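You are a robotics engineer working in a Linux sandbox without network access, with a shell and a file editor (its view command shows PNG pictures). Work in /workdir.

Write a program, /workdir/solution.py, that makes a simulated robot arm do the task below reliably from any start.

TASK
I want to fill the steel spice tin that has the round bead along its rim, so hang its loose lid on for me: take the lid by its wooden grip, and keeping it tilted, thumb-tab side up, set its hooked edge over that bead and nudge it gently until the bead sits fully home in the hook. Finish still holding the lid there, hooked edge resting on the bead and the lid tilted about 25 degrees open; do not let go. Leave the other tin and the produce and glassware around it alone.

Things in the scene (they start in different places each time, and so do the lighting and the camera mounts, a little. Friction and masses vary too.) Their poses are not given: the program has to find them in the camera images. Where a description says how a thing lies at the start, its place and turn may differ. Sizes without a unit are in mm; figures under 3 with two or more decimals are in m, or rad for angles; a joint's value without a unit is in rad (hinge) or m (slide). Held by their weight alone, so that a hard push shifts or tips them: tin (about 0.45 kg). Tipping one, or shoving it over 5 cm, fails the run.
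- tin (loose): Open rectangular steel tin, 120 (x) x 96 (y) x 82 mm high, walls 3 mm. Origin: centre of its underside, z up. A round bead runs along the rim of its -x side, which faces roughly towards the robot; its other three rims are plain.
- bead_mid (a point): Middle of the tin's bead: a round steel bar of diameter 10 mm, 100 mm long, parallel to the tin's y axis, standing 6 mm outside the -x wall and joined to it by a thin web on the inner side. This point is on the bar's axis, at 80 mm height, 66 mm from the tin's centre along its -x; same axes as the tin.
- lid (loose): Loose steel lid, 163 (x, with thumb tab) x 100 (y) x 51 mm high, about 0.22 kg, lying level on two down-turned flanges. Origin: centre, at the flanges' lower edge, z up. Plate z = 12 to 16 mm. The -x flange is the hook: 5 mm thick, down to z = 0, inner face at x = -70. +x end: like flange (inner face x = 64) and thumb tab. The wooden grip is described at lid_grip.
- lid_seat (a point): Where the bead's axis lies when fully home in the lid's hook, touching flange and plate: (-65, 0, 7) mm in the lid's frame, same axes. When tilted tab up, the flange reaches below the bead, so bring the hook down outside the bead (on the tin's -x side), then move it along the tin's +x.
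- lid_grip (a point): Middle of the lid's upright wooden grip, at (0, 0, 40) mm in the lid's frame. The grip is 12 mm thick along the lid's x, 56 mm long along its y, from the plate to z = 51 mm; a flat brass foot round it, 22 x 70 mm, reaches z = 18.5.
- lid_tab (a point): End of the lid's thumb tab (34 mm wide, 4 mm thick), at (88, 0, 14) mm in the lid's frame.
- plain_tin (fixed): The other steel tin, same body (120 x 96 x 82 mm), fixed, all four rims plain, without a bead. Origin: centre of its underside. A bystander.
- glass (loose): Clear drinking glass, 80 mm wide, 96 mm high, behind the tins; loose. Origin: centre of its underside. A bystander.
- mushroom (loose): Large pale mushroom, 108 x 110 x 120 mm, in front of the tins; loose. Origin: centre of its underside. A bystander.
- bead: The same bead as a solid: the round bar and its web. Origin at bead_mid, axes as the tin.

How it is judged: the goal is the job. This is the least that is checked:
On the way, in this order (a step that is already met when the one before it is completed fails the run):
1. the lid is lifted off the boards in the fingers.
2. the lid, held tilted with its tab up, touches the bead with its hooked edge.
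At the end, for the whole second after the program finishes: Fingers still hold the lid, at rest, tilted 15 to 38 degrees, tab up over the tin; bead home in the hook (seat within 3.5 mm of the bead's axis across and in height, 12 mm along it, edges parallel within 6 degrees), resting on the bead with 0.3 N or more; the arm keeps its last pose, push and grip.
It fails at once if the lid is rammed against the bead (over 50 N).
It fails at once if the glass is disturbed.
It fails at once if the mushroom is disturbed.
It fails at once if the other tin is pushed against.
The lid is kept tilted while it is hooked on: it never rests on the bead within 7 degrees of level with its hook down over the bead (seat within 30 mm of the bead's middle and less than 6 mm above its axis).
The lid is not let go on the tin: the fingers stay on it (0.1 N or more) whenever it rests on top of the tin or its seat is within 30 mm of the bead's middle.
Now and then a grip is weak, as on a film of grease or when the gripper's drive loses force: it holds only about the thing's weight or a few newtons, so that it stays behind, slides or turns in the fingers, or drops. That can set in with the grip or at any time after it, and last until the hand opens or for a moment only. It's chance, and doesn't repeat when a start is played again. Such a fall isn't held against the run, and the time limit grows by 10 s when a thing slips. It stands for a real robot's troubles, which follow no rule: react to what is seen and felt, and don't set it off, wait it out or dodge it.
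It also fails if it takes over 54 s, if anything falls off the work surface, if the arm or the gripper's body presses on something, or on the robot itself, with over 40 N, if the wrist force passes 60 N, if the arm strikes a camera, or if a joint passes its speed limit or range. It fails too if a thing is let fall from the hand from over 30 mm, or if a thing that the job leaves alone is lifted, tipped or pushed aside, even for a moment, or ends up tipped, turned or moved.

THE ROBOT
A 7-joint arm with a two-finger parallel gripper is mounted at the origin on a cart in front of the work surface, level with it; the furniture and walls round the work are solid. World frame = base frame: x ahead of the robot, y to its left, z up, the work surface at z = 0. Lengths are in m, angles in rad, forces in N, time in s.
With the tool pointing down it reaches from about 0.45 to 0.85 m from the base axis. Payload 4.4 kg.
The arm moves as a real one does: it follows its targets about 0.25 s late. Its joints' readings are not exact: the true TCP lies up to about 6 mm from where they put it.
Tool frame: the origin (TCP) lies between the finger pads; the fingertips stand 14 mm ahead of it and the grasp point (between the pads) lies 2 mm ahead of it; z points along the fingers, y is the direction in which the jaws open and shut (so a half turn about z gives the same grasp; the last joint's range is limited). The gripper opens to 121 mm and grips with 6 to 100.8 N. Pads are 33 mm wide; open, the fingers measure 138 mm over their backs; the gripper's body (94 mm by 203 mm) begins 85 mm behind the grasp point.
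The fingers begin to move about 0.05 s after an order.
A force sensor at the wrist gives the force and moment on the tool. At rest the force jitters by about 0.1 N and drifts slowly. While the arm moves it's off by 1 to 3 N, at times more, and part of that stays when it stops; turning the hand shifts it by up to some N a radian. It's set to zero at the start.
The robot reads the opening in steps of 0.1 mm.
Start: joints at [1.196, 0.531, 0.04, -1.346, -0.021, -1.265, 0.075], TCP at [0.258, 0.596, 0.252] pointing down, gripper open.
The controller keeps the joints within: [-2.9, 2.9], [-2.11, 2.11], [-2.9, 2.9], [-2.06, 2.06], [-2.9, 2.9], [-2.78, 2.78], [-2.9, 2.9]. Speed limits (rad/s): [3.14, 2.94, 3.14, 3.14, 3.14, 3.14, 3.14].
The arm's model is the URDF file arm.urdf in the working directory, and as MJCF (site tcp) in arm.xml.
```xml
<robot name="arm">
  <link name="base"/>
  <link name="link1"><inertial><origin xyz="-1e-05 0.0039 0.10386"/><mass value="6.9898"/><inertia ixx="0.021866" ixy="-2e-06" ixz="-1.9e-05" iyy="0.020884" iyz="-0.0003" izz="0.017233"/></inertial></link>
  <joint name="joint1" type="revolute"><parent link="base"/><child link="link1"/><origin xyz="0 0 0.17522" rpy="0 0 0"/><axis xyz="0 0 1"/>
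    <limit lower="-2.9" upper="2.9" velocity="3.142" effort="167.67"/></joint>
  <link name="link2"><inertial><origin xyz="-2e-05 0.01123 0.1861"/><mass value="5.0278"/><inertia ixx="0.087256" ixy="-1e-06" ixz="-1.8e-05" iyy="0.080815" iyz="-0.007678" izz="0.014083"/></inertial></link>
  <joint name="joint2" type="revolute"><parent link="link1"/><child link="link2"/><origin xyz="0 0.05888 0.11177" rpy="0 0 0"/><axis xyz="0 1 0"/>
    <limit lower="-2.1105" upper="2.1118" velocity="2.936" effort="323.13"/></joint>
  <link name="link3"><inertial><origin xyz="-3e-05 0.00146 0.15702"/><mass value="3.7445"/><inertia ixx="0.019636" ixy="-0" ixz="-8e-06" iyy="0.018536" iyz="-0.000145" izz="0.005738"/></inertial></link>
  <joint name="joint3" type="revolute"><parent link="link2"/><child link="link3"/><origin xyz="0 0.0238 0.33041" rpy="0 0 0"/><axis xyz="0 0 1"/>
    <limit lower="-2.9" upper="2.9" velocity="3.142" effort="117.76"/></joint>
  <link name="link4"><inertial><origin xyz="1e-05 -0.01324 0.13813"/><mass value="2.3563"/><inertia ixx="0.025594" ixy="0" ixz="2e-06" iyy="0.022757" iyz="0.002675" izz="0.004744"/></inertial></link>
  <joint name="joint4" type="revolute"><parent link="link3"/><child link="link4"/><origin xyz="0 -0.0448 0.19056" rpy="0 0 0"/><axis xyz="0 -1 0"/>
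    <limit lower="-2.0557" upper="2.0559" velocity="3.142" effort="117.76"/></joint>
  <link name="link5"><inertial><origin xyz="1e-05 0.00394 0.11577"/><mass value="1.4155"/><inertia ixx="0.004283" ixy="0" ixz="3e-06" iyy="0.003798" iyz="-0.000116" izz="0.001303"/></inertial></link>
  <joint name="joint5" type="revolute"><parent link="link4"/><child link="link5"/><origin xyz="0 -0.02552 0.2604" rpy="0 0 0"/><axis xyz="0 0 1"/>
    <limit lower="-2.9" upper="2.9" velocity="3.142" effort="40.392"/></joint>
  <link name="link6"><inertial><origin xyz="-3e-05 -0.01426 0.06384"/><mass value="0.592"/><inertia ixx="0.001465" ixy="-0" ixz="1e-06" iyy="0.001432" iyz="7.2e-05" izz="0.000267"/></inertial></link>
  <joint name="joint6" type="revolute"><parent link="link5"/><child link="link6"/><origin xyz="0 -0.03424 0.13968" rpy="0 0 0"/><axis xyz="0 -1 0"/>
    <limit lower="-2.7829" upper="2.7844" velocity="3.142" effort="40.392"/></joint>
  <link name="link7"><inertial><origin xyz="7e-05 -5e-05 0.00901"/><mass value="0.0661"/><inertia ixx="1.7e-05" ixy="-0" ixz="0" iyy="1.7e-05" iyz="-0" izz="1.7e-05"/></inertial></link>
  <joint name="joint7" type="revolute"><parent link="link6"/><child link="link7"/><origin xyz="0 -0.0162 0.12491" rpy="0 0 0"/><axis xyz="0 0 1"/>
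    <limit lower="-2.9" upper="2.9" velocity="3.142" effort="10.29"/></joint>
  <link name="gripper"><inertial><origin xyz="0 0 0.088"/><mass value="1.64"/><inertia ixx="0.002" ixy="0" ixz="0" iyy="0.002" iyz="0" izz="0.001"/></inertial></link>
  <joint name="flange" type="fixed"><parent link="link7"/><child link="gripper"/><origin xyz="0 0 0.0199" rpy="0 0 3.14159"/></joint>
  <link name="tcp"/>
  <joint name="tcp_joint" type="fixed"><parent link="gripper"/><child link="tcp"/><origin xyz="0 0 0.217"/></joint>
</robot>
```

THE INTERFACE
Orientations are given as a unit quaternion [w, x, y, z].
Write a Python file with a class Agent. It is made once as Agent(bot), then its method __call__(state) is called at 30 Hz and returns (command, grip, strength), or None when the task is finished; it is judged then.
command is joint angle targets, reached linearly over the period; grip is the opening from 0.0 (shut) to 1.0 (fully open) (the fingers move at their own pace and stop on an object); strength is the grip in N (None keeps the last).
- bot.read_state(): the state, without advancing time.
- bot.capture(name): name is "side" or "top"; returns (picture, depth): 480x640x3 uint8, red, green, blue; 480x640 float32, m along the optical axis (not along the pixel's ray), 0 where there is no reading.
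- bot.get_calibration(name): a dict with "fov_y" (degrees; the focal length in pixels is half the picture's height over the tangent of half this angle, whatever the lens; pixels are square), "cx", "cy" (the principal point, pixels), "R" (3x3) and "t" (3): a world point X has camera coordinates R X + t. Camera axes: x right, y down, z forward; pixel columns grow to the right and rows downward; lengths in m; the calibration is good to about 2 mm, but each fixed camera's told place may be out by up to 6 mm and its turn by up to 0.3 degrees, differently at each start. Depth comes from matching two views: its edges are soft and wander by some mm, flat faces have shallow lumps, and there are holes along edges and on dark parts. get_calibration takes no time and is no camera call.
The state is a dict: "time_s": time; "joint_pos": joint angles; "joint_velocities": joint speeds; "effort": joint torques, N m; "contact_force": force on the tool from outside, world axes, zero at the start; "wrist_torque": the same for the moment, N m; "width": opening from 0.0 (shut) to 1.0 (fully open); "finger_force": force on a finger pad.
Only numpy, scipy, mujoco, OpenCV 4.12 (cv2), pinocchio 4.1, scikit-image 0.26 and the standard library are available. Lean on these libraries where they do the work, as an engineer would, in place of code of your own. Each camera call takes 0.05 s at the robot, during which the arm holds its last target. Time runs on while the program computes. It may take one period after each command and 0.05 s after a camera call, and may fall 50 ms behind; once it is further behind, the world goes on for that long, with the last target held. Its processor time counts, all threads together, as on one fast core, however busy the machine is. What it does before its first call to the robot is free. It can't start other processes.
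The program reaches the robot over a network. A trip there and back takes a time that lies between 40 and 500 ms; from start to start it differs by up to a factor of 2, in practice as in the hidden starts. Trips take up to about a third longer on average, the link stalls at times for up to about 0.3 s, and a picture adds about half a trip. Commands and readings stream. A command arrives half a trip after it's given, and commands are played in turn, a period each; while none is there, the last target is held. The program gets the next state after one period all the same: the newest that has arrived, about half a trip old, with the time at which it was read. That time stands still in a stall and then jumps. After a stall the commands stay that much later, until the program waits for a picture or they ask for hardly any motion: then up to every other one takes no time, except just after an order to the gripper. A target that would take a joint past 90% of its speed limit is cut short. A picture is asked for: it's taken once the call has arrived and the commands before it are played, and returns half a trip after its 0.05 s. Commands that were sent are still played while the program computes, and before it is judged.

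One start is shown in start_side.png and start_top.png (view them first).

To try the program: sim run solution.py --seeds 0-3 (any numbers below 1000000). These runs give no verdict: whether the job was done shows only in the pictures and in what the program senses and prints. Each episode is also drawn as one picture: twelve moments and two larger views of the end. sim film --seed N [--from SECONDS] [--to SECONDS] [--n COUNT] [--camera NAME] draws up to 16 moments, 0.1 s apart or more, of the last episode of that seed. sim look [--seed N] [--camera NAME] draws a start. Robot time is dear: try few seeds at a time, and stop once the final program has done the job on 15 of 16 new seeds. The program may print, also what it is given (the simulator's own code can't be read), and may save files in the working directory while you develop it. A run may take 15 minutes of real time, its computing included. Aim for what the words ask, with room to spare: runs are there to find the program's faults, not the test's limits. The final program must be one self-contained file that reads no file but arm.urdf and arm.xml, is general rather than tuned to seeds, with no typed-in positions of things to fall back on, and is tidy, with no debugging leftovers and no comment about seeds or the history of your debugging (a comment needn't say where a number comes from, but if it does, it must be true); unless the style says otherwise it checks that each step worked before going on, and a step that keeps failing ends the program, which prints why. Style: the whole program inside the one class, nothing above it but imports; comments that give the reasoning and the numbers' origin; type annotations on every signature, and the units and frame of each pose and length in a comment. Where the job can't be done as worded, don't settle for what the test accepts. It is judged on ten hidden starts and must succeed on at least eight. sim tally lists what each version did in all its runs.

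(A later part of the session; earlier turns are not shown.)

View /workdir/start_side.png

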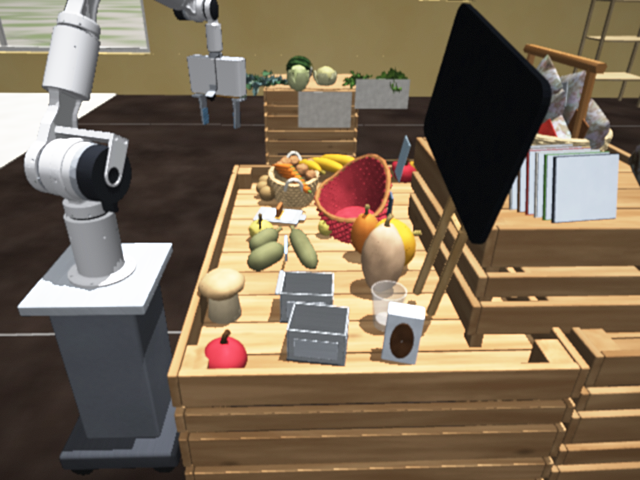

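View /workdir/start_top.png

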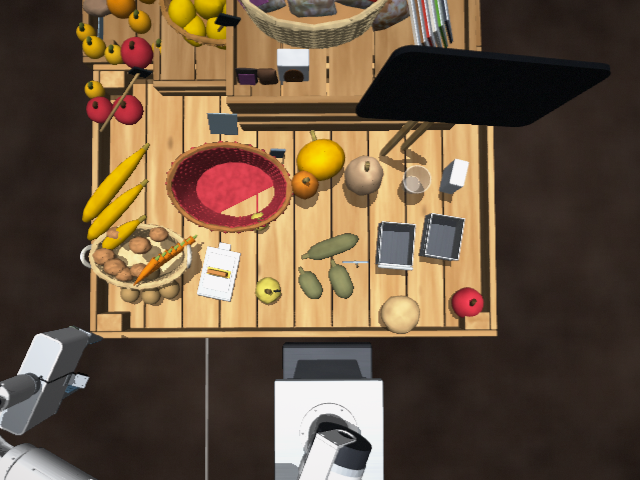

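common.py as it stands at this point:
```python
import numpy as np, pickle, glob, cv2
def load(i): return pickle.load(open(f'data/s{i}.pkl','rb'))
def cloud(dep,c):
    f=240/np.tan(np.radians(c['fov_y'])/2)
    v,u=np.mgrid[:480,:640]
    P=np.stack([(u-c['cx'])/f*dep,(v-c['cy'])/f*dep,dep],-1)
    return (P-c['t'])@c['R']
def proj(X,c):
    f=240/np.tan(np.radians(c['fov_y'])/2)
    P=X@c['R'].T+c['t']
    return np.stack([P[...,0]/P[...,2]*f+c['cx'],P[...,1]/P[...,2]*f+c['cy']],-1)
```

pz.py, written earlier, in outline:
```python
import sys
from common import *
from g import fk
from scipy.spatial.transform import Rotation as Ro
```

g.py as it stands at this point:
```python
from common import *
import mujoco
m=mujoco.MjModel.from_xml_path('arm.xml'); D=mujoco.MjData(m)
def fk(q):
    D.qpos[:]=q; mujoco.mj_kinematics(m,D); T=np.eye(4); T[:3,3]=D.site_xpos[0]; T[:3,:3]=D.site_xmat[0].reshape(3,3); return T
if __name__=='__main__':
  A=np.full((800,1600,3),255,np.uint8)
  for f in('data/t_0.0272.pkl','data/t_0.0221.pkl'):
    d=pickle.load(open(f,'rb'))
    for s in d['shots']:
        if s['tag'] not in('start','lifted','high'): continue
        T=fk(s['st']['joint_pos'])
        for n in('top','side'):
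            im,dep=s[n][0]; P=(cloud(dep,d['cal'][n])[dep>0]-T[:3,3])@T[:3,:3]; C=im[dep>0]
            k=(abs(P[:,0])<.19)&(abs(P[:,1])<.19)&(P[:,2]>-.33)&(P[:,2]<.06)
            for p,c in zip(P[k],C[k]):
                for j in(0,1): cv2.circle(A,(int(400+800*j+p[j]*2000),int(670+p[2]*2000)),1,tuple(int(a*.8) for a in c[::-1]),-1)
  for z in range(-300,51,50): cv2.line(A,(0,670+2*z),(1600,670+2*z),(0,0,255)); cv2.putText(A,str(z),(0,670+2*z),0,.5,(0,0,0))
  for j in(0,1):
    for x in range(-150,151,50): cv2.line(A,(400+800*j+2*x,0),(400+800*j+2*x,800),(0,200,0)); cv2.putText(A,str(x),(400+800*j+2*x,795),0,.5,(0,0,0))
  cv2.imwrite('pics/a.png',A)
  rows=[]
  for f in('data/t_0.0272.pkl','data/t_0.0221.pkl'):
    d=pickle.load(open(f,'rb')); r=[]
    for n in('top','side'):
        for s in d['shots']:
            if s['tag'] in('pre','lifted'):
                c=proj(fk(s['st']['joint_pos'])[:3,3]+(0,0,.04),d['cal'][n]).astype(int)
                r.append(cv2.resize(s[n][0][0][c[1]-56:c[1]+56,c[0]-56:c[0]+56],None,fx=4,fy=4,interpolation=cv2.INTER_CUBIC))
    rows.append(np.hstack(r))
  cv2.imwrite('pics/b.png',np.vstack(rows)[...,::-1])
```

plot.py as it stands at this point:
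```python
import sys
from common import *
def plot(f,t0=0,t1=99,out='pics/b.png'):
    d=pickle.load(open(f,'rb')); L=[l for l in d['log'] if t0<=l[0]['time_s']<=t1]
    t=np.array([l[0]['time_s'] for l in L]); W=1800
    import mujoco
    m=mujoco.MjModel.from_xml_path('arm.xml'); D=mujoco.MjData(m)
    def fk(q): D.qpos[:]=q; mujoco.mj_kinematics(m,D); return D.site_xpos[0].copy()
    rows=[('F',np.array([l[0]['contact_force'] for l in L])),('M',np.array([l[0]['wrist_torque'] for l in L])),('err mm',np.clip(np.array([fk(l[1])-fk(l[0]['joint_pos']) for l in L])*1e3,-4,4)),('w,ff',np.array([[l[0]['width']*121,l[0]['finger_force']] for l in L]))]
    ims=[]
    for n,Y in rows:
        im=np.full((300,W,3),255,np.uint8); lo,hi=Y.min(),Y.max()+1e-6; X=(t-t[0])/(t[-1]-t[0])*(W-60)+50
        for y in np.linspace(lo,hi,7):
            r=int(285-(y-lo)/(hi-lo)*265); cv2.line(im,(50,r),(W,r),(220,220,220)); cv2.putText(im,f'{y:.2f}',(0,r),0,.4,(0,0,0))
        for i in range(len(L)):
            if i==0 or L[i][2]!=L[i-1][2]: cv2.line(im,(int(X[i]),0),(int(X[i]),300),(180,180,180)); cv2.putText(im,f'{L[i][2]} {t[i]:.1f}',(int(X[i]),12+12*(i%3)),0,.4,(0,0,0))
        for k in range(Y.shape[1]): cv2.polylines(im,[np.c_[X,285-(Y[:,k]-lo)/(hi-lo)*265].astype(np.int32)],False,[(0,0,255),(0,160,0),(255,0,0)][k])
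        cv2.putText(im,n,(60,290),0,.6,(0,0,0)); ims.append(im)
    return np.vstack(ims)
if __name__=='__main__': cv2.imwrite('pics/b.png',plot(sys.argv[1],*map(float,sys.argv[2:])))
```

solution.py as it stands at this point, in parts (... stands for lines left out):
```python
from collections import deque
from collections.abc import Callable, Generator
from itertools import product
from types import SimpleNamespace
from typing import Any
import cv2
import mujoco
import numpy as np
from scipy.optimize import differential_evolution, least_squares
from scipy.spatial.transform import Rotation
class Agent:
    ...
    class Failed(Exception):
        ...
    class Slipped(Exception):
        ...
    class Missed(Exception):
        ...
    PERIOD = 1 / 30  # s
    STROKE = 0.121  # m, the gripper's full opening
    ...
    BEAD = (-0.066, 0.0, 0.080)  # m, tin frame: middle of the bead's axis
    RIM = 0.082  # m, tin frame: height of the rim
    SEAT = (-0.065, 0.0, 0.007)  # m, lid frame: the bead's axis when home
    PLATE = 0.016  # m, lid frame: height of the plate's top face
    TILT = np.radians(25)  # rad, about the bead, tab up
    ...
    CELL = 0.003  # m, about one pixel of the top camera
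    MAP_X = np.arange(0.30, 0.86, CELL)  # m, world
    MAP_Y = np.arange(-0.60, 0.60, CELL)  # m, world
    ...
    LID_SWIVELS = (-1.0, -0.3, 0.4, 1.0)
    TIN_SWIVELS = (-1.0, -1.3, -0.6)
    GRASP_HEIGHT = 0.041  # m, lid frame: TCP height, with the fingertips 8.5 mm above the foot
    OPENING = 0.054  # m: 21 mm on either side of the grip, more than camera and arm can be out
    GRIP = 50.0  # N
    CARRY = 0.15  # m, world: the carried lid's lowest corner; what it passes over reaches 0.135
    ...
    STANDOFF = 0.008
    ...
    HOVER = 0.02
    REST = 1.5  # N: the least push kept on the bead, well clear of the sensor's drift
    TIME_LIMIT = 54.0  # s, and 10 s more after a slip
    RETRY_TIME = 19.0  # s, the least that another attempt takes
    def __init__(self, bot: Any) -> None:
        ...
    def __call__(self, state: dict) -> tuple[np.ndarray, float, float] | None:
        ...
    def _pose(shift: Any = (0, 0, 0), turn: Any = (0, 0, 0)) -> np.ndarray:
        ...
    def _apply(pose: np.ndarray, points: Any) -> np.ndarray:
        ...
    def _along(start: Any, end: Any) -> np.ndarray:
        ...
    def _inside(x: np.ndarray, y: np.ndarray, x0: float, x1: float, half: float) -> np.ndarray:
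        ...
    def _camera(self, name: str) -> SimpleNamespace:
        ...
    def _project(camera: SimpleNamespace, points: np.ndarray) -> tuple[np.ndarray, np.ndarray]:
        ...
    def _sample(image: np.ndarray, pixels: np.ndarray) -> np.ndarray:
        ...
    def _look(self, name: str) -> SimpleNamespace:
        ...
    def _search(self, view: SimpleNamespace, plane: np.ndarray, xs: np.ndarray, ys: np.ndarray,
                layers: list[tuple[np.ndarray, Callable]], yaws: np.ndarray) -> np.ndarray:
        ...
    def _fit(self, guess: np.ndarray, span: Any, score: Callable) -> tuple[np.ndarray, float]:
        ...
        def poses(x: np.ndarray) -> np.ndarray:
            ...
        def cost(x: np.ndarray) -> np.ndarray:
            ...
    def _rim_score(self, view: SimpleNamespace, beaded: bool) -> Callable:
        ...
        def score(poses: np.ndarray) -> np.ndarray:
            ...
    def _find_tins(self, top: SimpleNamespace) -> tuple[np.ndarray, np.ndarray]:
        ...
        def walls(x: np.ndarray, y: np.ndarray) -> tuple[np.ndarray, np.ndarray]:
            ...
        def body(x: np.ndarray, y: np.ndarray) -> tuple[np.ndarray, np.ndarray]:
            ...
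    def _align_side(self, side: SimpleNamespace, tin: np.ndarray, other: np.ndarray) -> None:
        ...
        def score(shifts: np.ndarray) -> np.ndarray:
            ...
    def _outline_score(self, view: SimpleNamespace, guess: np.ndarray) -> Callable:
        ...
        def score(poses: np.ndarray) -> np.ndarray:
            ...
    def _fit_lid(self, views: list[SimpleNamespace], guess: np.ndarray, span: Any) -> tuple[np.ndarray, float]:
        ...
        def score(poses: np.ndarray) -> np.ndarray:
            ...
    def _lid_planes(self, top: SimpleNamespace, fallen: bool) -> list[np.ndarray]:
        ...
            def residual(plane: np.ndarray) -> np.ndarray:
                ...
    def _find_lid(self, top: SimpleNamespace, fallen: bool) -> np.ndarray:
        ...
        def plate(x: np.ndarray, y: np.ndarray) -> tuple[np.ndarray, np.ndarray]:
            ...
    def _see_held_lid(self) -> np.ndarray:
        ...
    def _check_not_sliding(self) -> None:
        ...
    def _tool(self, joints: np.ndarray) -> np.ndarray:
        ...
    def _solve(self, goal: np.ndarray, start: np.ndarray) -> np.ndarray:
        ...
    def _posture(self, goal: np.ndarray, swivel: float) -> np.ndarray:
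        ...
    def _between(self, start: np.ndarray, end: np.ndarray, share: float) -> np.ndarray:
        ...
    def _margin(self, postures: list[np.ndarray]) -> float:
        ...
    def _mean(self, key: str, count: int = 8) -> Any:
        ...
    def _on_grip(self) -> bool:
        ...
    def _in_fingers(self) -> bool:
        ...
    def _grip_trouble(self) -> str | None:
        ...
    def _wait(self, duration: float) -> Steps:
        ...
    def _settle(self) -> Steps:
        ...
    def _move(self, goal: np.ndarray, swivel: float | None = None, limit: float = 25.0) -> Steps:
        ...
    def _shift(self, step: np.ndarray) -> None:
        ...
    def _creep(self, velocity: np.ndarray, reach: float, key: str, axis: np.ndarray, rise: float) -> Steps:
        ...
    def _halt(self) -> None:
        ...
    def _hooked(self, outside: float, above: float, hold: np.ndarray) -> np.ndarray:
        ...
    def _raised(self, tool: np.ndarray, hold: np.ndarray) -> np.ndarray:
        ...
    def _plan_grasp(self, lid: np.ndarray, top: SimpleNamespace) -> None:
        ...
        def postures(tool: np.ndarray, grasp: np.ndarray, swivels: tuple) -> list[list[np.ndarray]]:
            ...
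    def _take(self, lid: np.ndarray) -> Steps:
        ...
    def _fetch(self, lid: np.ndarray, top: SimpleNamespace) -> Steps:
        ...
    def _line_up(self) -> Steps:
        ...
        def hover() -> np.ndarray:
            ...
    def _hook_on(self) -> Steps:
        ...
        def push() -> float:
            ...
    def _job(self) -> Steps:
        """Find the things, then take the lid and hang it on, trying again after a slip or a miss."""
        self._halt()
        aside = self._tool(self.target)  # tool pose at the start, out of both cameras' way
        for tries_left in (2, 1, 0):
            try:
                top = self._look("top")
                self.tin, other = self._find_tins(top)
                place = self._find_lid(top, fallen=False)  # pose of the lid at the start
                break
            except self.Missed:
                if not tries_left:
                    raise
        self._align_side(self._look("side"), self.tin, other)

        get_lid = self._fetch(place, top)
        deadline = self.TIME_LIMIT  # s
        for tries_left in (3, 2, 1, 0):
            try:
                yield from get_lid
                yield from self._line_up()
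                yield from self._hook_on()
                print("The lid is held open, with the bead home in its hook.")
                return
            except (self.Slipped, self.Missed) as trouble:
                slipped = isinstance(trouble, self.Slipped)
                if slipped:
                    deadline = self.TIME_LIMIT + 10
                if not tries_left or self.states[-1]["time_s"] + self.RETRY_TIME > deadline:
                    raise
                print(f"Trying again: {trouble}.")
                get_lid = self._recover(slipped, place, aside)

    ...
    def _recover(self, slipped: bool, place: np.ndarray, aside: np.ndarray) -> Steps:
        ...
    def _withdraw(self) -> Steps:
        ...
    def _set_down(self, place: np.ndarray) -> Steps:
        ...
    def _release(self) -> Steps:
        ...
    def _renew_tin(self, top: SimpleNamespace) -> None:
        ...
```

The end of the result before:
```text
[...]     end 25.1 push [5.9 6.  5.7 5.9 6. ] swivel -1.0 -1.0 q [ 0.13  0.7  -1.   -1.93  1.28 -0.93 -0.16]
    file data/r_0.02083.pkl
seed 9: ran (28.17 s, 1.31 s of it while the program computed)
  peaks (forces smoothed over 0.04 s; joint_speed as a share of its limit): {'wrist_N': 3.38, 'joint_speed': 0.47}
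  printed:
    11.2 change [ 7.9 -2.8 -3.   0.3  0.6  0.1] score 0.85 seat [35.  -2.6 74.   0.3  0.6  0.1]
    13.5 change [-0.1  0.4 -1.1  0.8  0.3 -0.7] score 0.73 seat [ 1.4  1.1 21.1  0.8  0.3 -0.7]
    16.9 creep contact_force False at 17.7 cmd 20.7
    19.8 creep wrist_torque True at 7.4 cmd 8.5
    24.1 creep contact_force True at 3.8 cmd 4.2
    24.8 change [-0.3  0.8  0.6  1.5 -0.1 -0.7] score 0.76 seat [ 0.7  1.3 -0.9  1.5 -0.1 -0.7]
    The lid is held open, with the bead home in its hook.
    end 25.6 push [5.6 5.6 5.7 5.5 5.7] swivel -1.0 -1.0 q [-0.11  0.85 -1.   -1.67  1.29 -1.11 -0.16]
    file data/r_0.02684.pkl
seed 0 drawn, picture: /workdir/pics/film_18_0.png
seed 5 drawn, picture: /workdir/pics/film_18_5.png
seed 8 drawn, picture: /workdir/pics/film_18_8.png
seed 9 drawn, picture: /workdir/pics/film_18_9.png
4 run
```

```bash
cd /workdir; cat > ends.py <<'E'
import sys
from common import *
def ends(files,out='pics/a.png',per=4):
    tiles=[]
    for f in files:
        d=pickle.load(open(f,'rb')); t=[]
        for n,st,(im,dep) in d['shots'][-2:]:
            c=proj(d['tin'][:3,3]+(-.015,0,.09),d['cal'][n]).astype(int)
            t.append(cv2.resize(im[c[1]-45:c[1]+45,c[0]-55:c[0]+55],None,fx=4,fy=4,interpolation=cv2.INTER_CUBIC))
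        t=np.ascontiguousarray(np.vstack(t)); cv2.putText(t,f[7:-4],(5,20),0,.6,(0,0,255),2); tiles.append(t)
    while len(tiles)%per: tiles.append(0*tiles[0])
    cv2.imwrite(out,np.vstack([np.hstack(tiles[i:i+per]) for i in range(0,len(tiles),per)])[...,::-1])
if __name__=='__main__': ends(sys.argv[1:])
E
python ends.py data/r_0.02718.pkl data/r_0.02398.pkl data/r_0.02083.pkl data/r_0.02684.pkl
python - <<'E'
from plot import *
from pz import pz
cv2.imwrite('pics/b.png',np.vstack([plot('data/r_0.02398.pkl',5,12),pz('data/r_0.02718.pkl',17)]))
d=pickle.load(open('data/r_0.02398.pkl','rb'))
print([(round(l[0]['time_s'],2),round(l[0]['width']*121,1),round(l[0]['finger_force'],1)) for l in d['log'] if 6.3<l[0]['time_s']<7.8])
E
```

View /workdir/pics/a.png

View /workdir/pics/b.png

```text
[(6.32, 53.9, 0.0), (6.36, 53.9, 0.0), (6.39, 53.9, 0.0), (6.42, 53.9, 0.0), (6.46, 53.9, 0.0), (6.49, 53.9, 0.0), (6.53, 53.9, 0.0), (6.56, 53.9, 0.0), (6.59, 53.9, 0.0), (6.62, 53.9, 0.0), (6.65, 52.9, 0.0), (6.69, 48.4, 0.0), (6.72, 45.0, 0.0), (6.75, 40.1, 0.0), (6.78, 34.8, 0.0), (6.83, 28.1, 0.0), (6.85, 24.0, 0.0), (6.89, 17.3, 0.0), (6.92, 12.0, 9.8), (6.96, 12.0, 15.0), (6.99, 11.8, 50.0), (7.02, 11.8, 50.0), (7.06, 11.8, 50.0), (7.08, 11.8, 50.0), (7.12, 11.8, 37.5), (7.16, 12.0, 9.6), (7.18, 12.0, 6.9), (7.22, 12.0, 6.0), (7.26, 12.0, 5.9), (7.28, 12.0, 5.8), (7.32, 12.0, 5.8), (7.35, 12.0, 5.8), (7.39, 12.0, 5.8), (7.42, 12.0, 5.8), (7.46, 12.0, 5.8), (7.49, 12.0, 5.8), (7.53, 12.0, 5.8), (7.55, 12.0, 5.8), (7.59, 12.0, 5.8), (7.62, 12.0, 5.8), (7.66, 12.0, 5.8), (7.69, 12.0, 5.8), (7.72, 12.0, 5.8), (7.76, 12.0, 5.8), (7.79, 13.9, 0.0)]
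```

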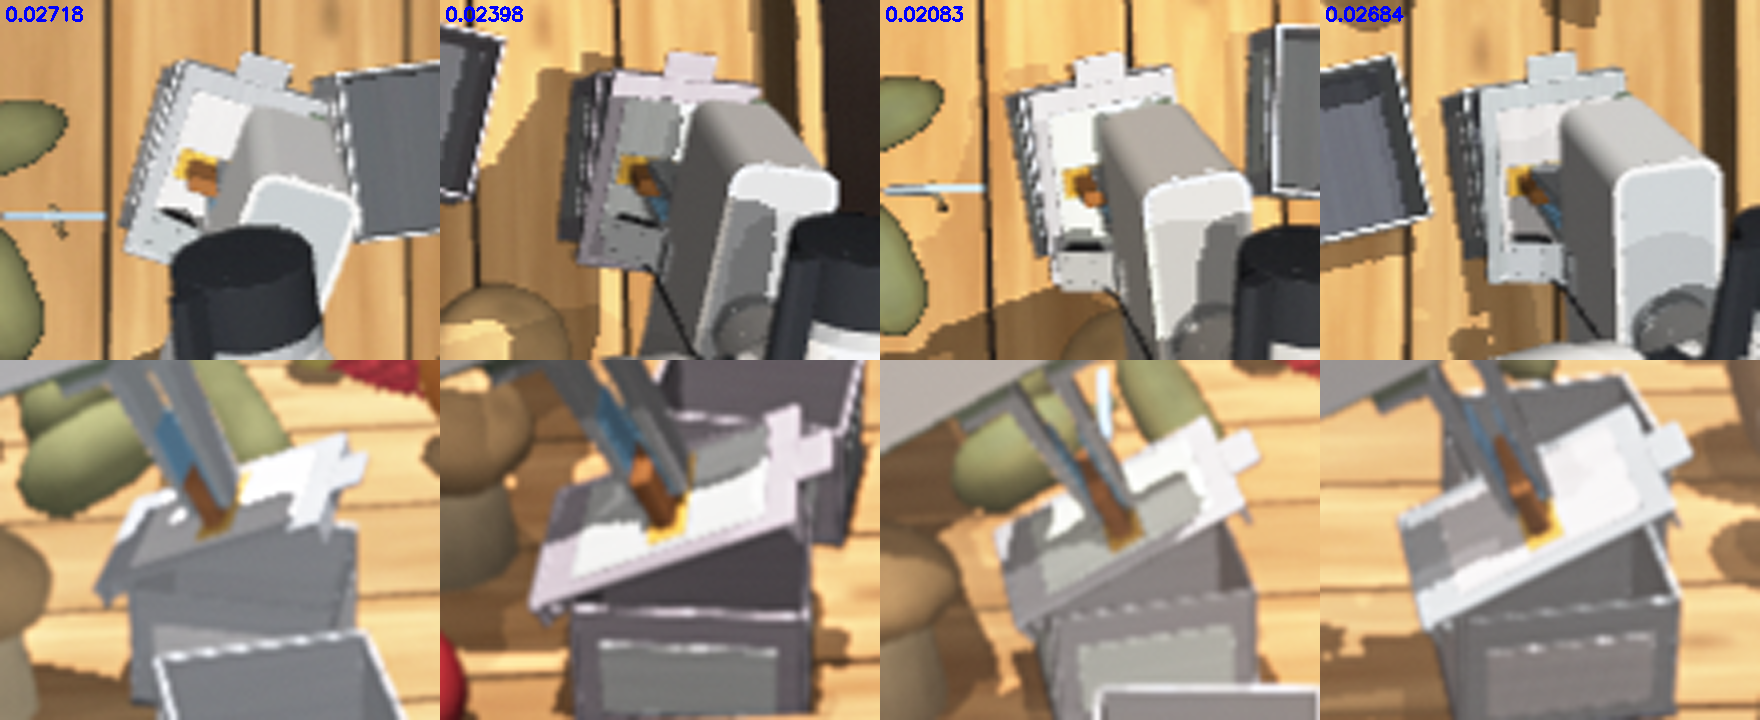

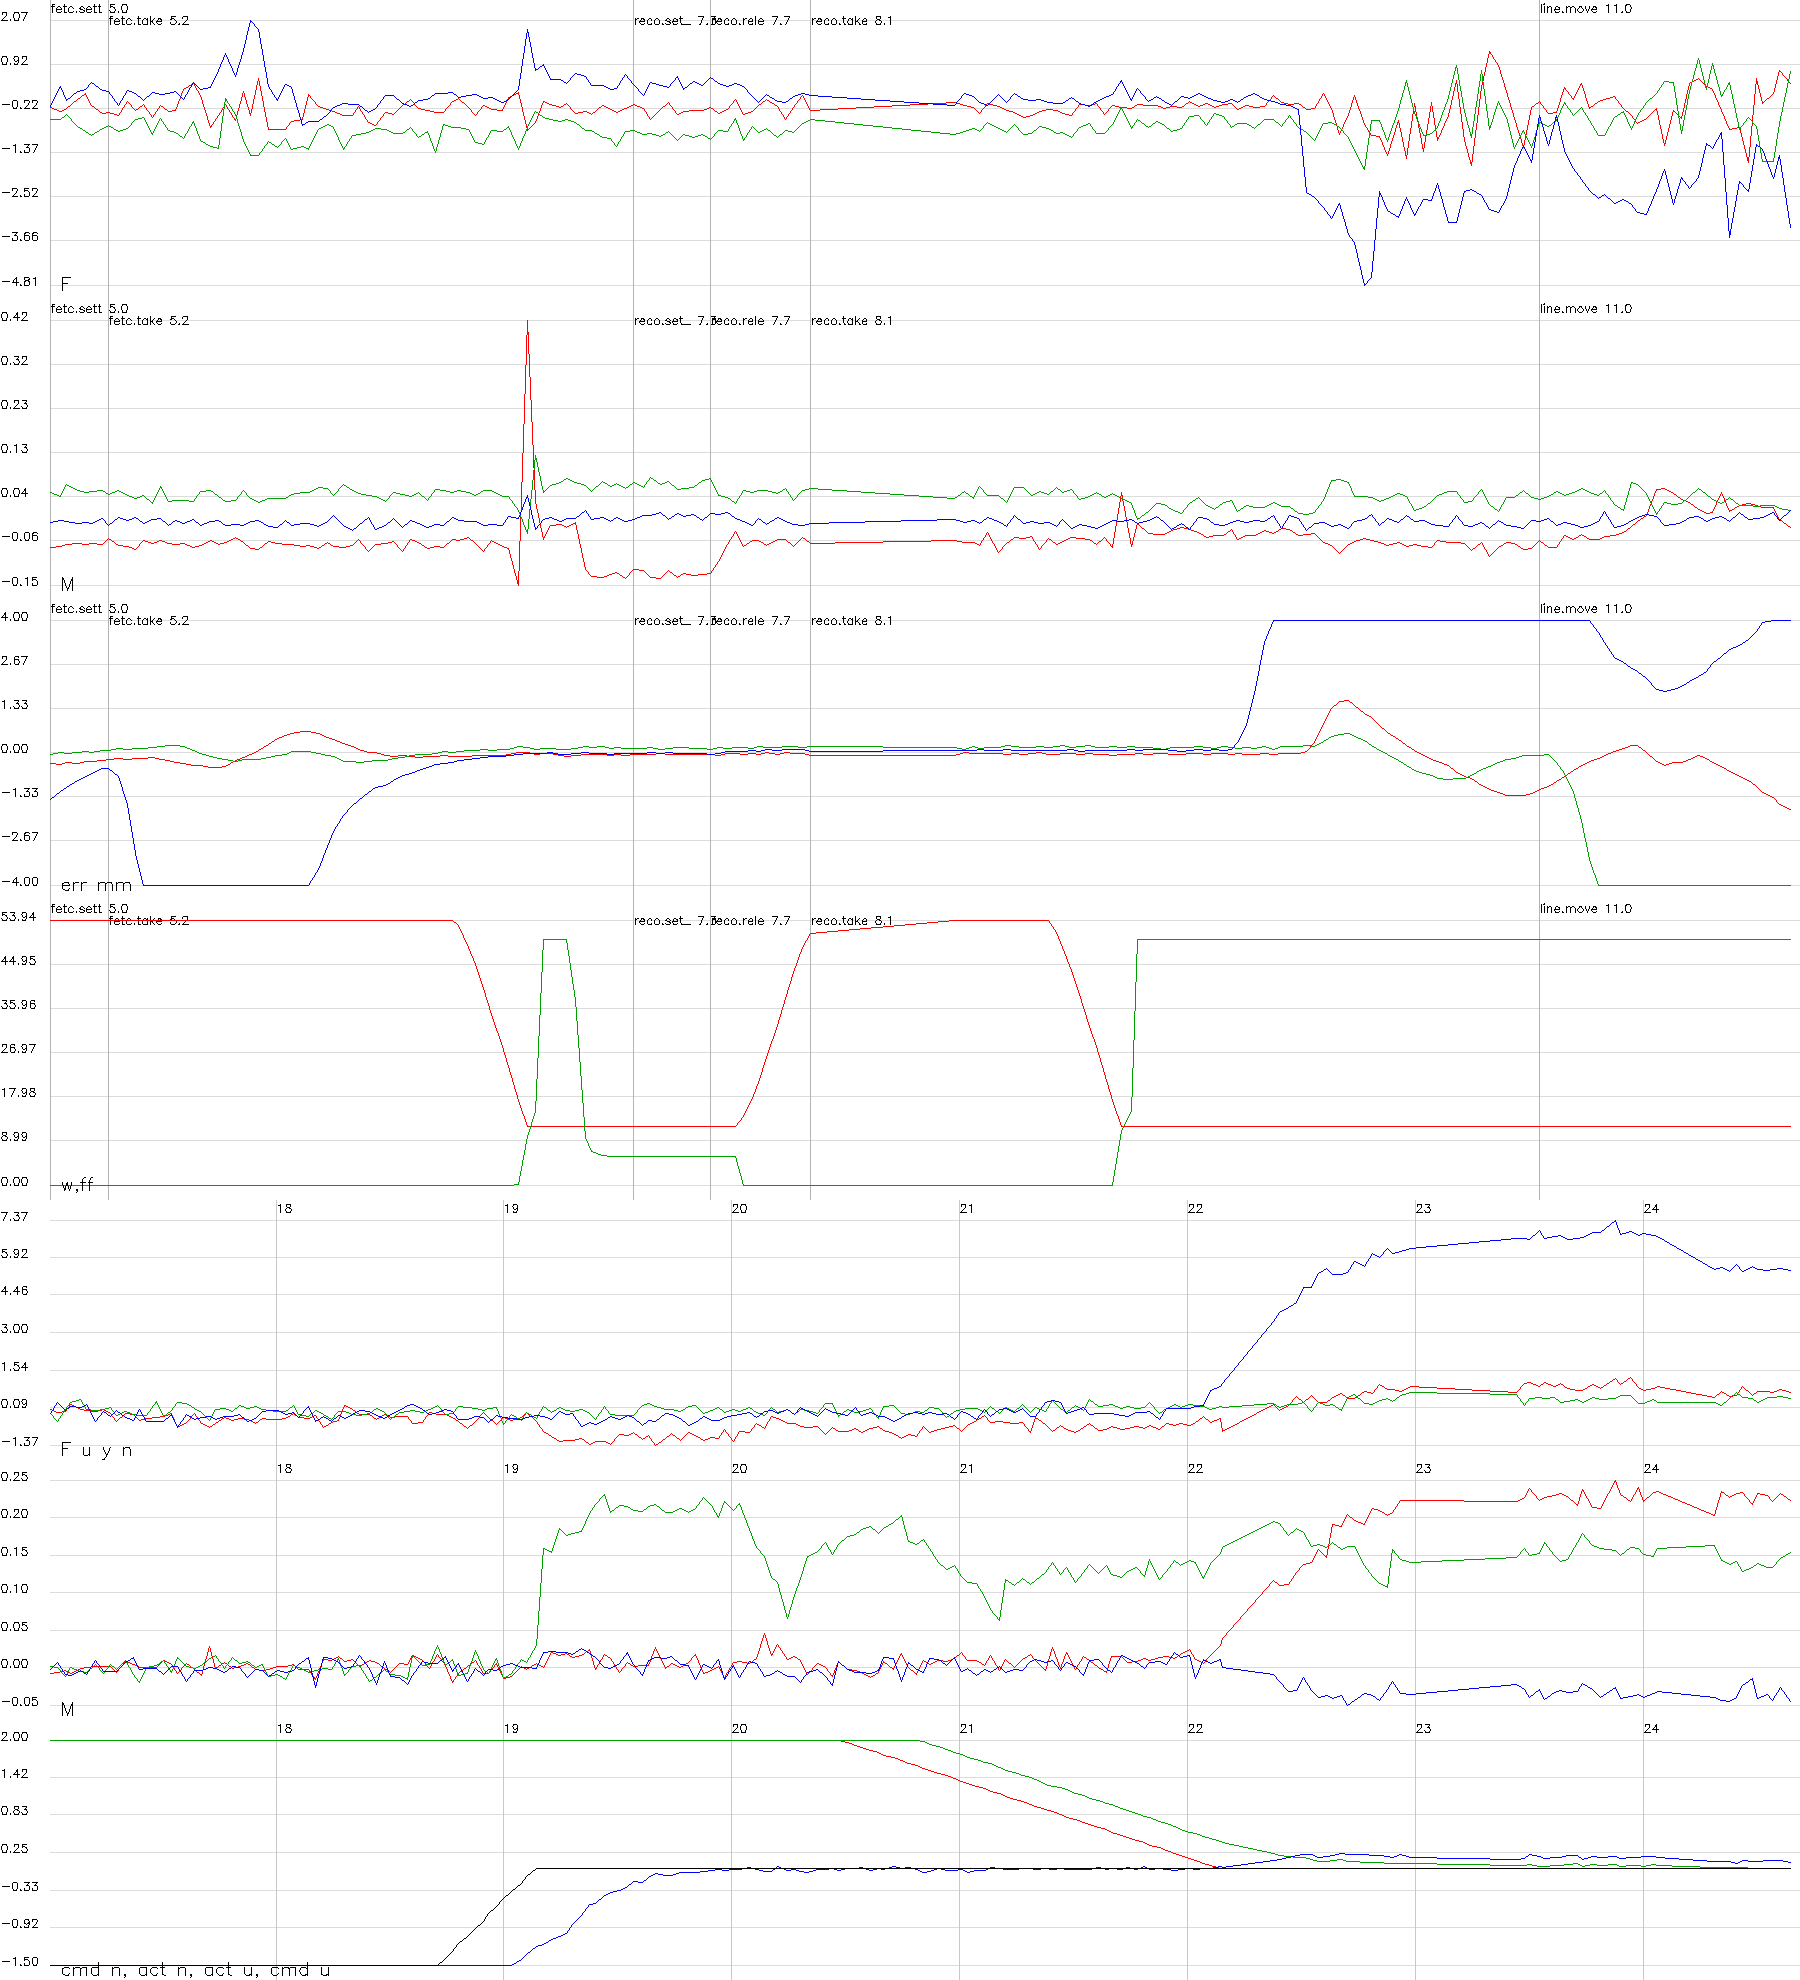

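```bash
cd /workdir; sed -i 's/for tries_left in (3, 2, 1, 0):/for tries_left in reversed(range(6)):/' solution.py
cat > mk.sh <<'E'
# name, tag prefix, delay (ticks), kind
cat solution.py harness.py > inj_$1.py
cat >> inj_$1.py <<X
def INJECT(s, st, r):
    s.tmax = 61
    if not hasattr(s, 'k') and s.tag().startswith('$2') and s.holding: s.k = -$3
    if hasattr(s, 'k'):
        s.k += 1
        if s.k == 0: print('%.1f inject' % st['time_s'])
        if '$4' == 'drop' and 0 <= s.k < 8: return r[0], 0.135, r[2]
        if '$4' == 'weak' and s.k >= 0 and not hasattr(s, 'done'):
            if s.opening > 0: s.done = 1
            return r[0], r[1], 6.0
    return r
X
E
bash mk.sh a fetc.take 28 drop; bash mk.sh b line.move 38 drop; bash mk.sh c hook.cree 10 drop; bash mk.sh d hook.cree 130 weak
(sim run inj_a.py --seeds 10 > a.txt & sim run inj_b.py --seeds 11 > b.txt & sim run inj_c.py --seeds 12 > c.txt & sim run inj_d.py --seeds 13 > d.txt & wait); cat a.txt b.txt c.txt d.txt
```

```text
seed 10: stopped at 54.00 s: out of time (54.0 s, 2.76 s of it while the program computed)
  peaks (forces smoothed over 0.04 s; joint_speed as a share of its limit): {'wrist_N': 24.19, 'joint_speed': 0.54}
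  printed:
    7.7 inject
    Trying again: the lid has turned in the fingers.
    Trying again: the lid has left the fingers.
    Trying again: the hand or the lid ran into something.
    25.6 change [ 2.3 19.7  1.6 13.8 -0.2  0.2] score 0.76 seat [28.9 18.  77.8 13.9 -0.2  0.3]
    Trying again: the lid has slid or turned too far in the fingers.
    31.9 creep contact_force True at 9.9 cmd 13.0
    39.1 change [ 2.6 17.9  1.6 -0.6  0.3 -0.2] score 0.73 seat [29.3 18.5 78.5 -0.6  0.4 -0.1]
    41.4 change [-1.4  2.3 -1.6  0.4  0.6 -0.9] score 0.67 seat [ 0.2  3.6 20.9  0.4  0.6 -0.9]
    44.6 creep contact_force False at 17.7 cmd 20.7
    47.5 creep wrist_torque True at 7.0 cmd 8.2
    51.4 creep contact_force True at 3.4 cmd 3.8
    52.2 change [ 0.3 -0.5 -0.   0.3  0.2 -0.7] score 0.64 seat [ 1.1  0.1 -0.8  0.3  0.2 -0.7]
    The lid is held open, with the bead home in its hook.
    end 52.9 push [7.5 7.5 7.3 7.3 7.4] swivel -1.0 -1.0 q [ 0.28  0.79 -1.   -1.79  1.25 -0.77  0.44]
seed 10 drawn, picture: /workdir/pics/film_20_10.png
1 run
seed 11: ran (20.33 s, 1.66 s of it while the program computed)
  peaks (forces smoothed over 0.04 s; joint_speed as a share of its limit): {'wrist_N': 24.04, 'joint_speed': 0.56}
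  printed:
    Trying again: the hand or the lid ran into something.
    12.0 inject
    Trying again: the lid has turned in the fingers.
    Stopped: no grasp on the lid is clear and within reach.
    file data/r_0.01219.pkl
seed 11 drawn, picture: /workdir/pics/film_21_11.png
1 run
seed 12: ran (63.48 s, 2.89 s of it while the program computed)
  peaks (forces smoothed over 0.04 s; joint_speed as a share of its limit): {'wrist_N': 11.19, 'joint_speed': 0.5}
  printed:
    11.1 change [ 0.7  0.3  0.8  0.1  0.  -0.1] score 0.73 seat [27.5  0.9 77.3  0.1  0.  -0.1]
    13.2 change [-0.6  1.8 -4.9  3.   0.6  0.1] score 0.70 seat [ 1.   1.5 17.3  3.   0.5  0.1]
    Trying again: the lid moves in the fingers.
    21.0 creep contact_force True at 15.5 cmd 18.7
    28.2 change [ 0.9  0.6 -2.2 -0.1  0.3  0. ] score 0.73 seat [27.7  1.  74.8 -0.1  0.3  0. ]
    30.4 change [-1.1  0.9 -0.9  0.1  0.3 -0.2] score 0.72 seat [ 0.5  1.3 21.3  0.1  0.3 -0.2]
    31.9 inject
    Trying again: the lid has turned in the fingers.
    Trying again: the lid has left the fingers.
    47.3 change [ 0.5 -0.   4.   0.4  0.2 -0.1] score 0.75 seat [27.2 -0.  80.3  0.4  0.3 -0.1]
    49.6 change [-1.1  0.7 -1.2  0.7  0.5 -0.1] score 0.70 seat [ 0.5  0.8 21.1  0.7  0.5 -0.1]
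    52.9 creep contact_force False at 17.7 cmd 20.7
    55.8 creep wrist_torque True at 7.5 cmd 8.6
    59.4 creep contact_force True at 3.2 cmd 3.6
    60.2 change [-0.1 -0.1  0.2  1.6  1.1  0.1] score 0.69 seat [ 1.3 -0.5  0.7  1.6  1.1  0.1]
    The lid is held open, with the bead home in its hook.
    end 61.0 push [4.4 4.4 4.7 4.7 4.5] swivel -1.0 -1.0 q [-0.07  0.9  -1.   -1.58  1.29 -0.96  0.25]
    file data/r_-0.00315.pkl
seed 12 drawn, picture: /workdir/pics/film_19_12.png
1 run
seed 13: ran (50.4 s, 1.97 s of it while the program computed)
  peaks (forces smoothed over 0.04 s; joint_speed as a share of its limit): {'wrist_N': 4.18, 'joint_speed': 0.54}
  printed:
    11.2 change [ 4.9 -4.8 -1.9  0.4  0.5 -0.7] score 0.73 seat [31.8 -3.6 75.1  0.4  0.5 -0.6]
    13.4 change [-0.1  0.8 -0.3  0.6  1.  -1. ] score 0.61 seat [ 1.6  1.9 22.6  0.6  0.9 -1. ]
    16.5 creep contact_force False at 17.7 cmd 20.7
    18.8 inject
    Trying again: the grip has gone weak.
    26.9 creep contact_force False at 19.3 cmd 22.3
    33.6 change [ 5.1 -4.7 -1.4 -0.2  0.5 -0.6] score 0.77 seat [32.  -3.6 75.5 -0.1  0.5 -0.5]
    35.8 change [-0.6  0.5 -1.   0.2  0.6 -0.8] score 0.63 seat [ 1.   1.4 21.5  0.2  0.6 -0.8]
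    39.1 creep contact_force False at 17.7 cmd 20.7
    41.9 creep wrist_torque True at 6.6 cmd 7.9
    46.3 creep contact_force True at 4.1 cmd 4.6
    47.1 change [-0.1  0.4  0.6  1.1  0.9 -0.5] score 0.64 seat [ 0.5  0.7 -0.1  1.1  0.9 -0.5]
    The lid is held open, with the bead home in its hook.
    end 47.9 push [5.9 5.9 6.3 6.2 6.2] swivel -1.0 -1.0 q [-0.08  0.8  -1.   -1.77  1.3  -0.94  0.04]
    file data/r_0.03470.pkl
seed 13 drawn, picture: /workdir/pics/film_22_13.png
1 run
```

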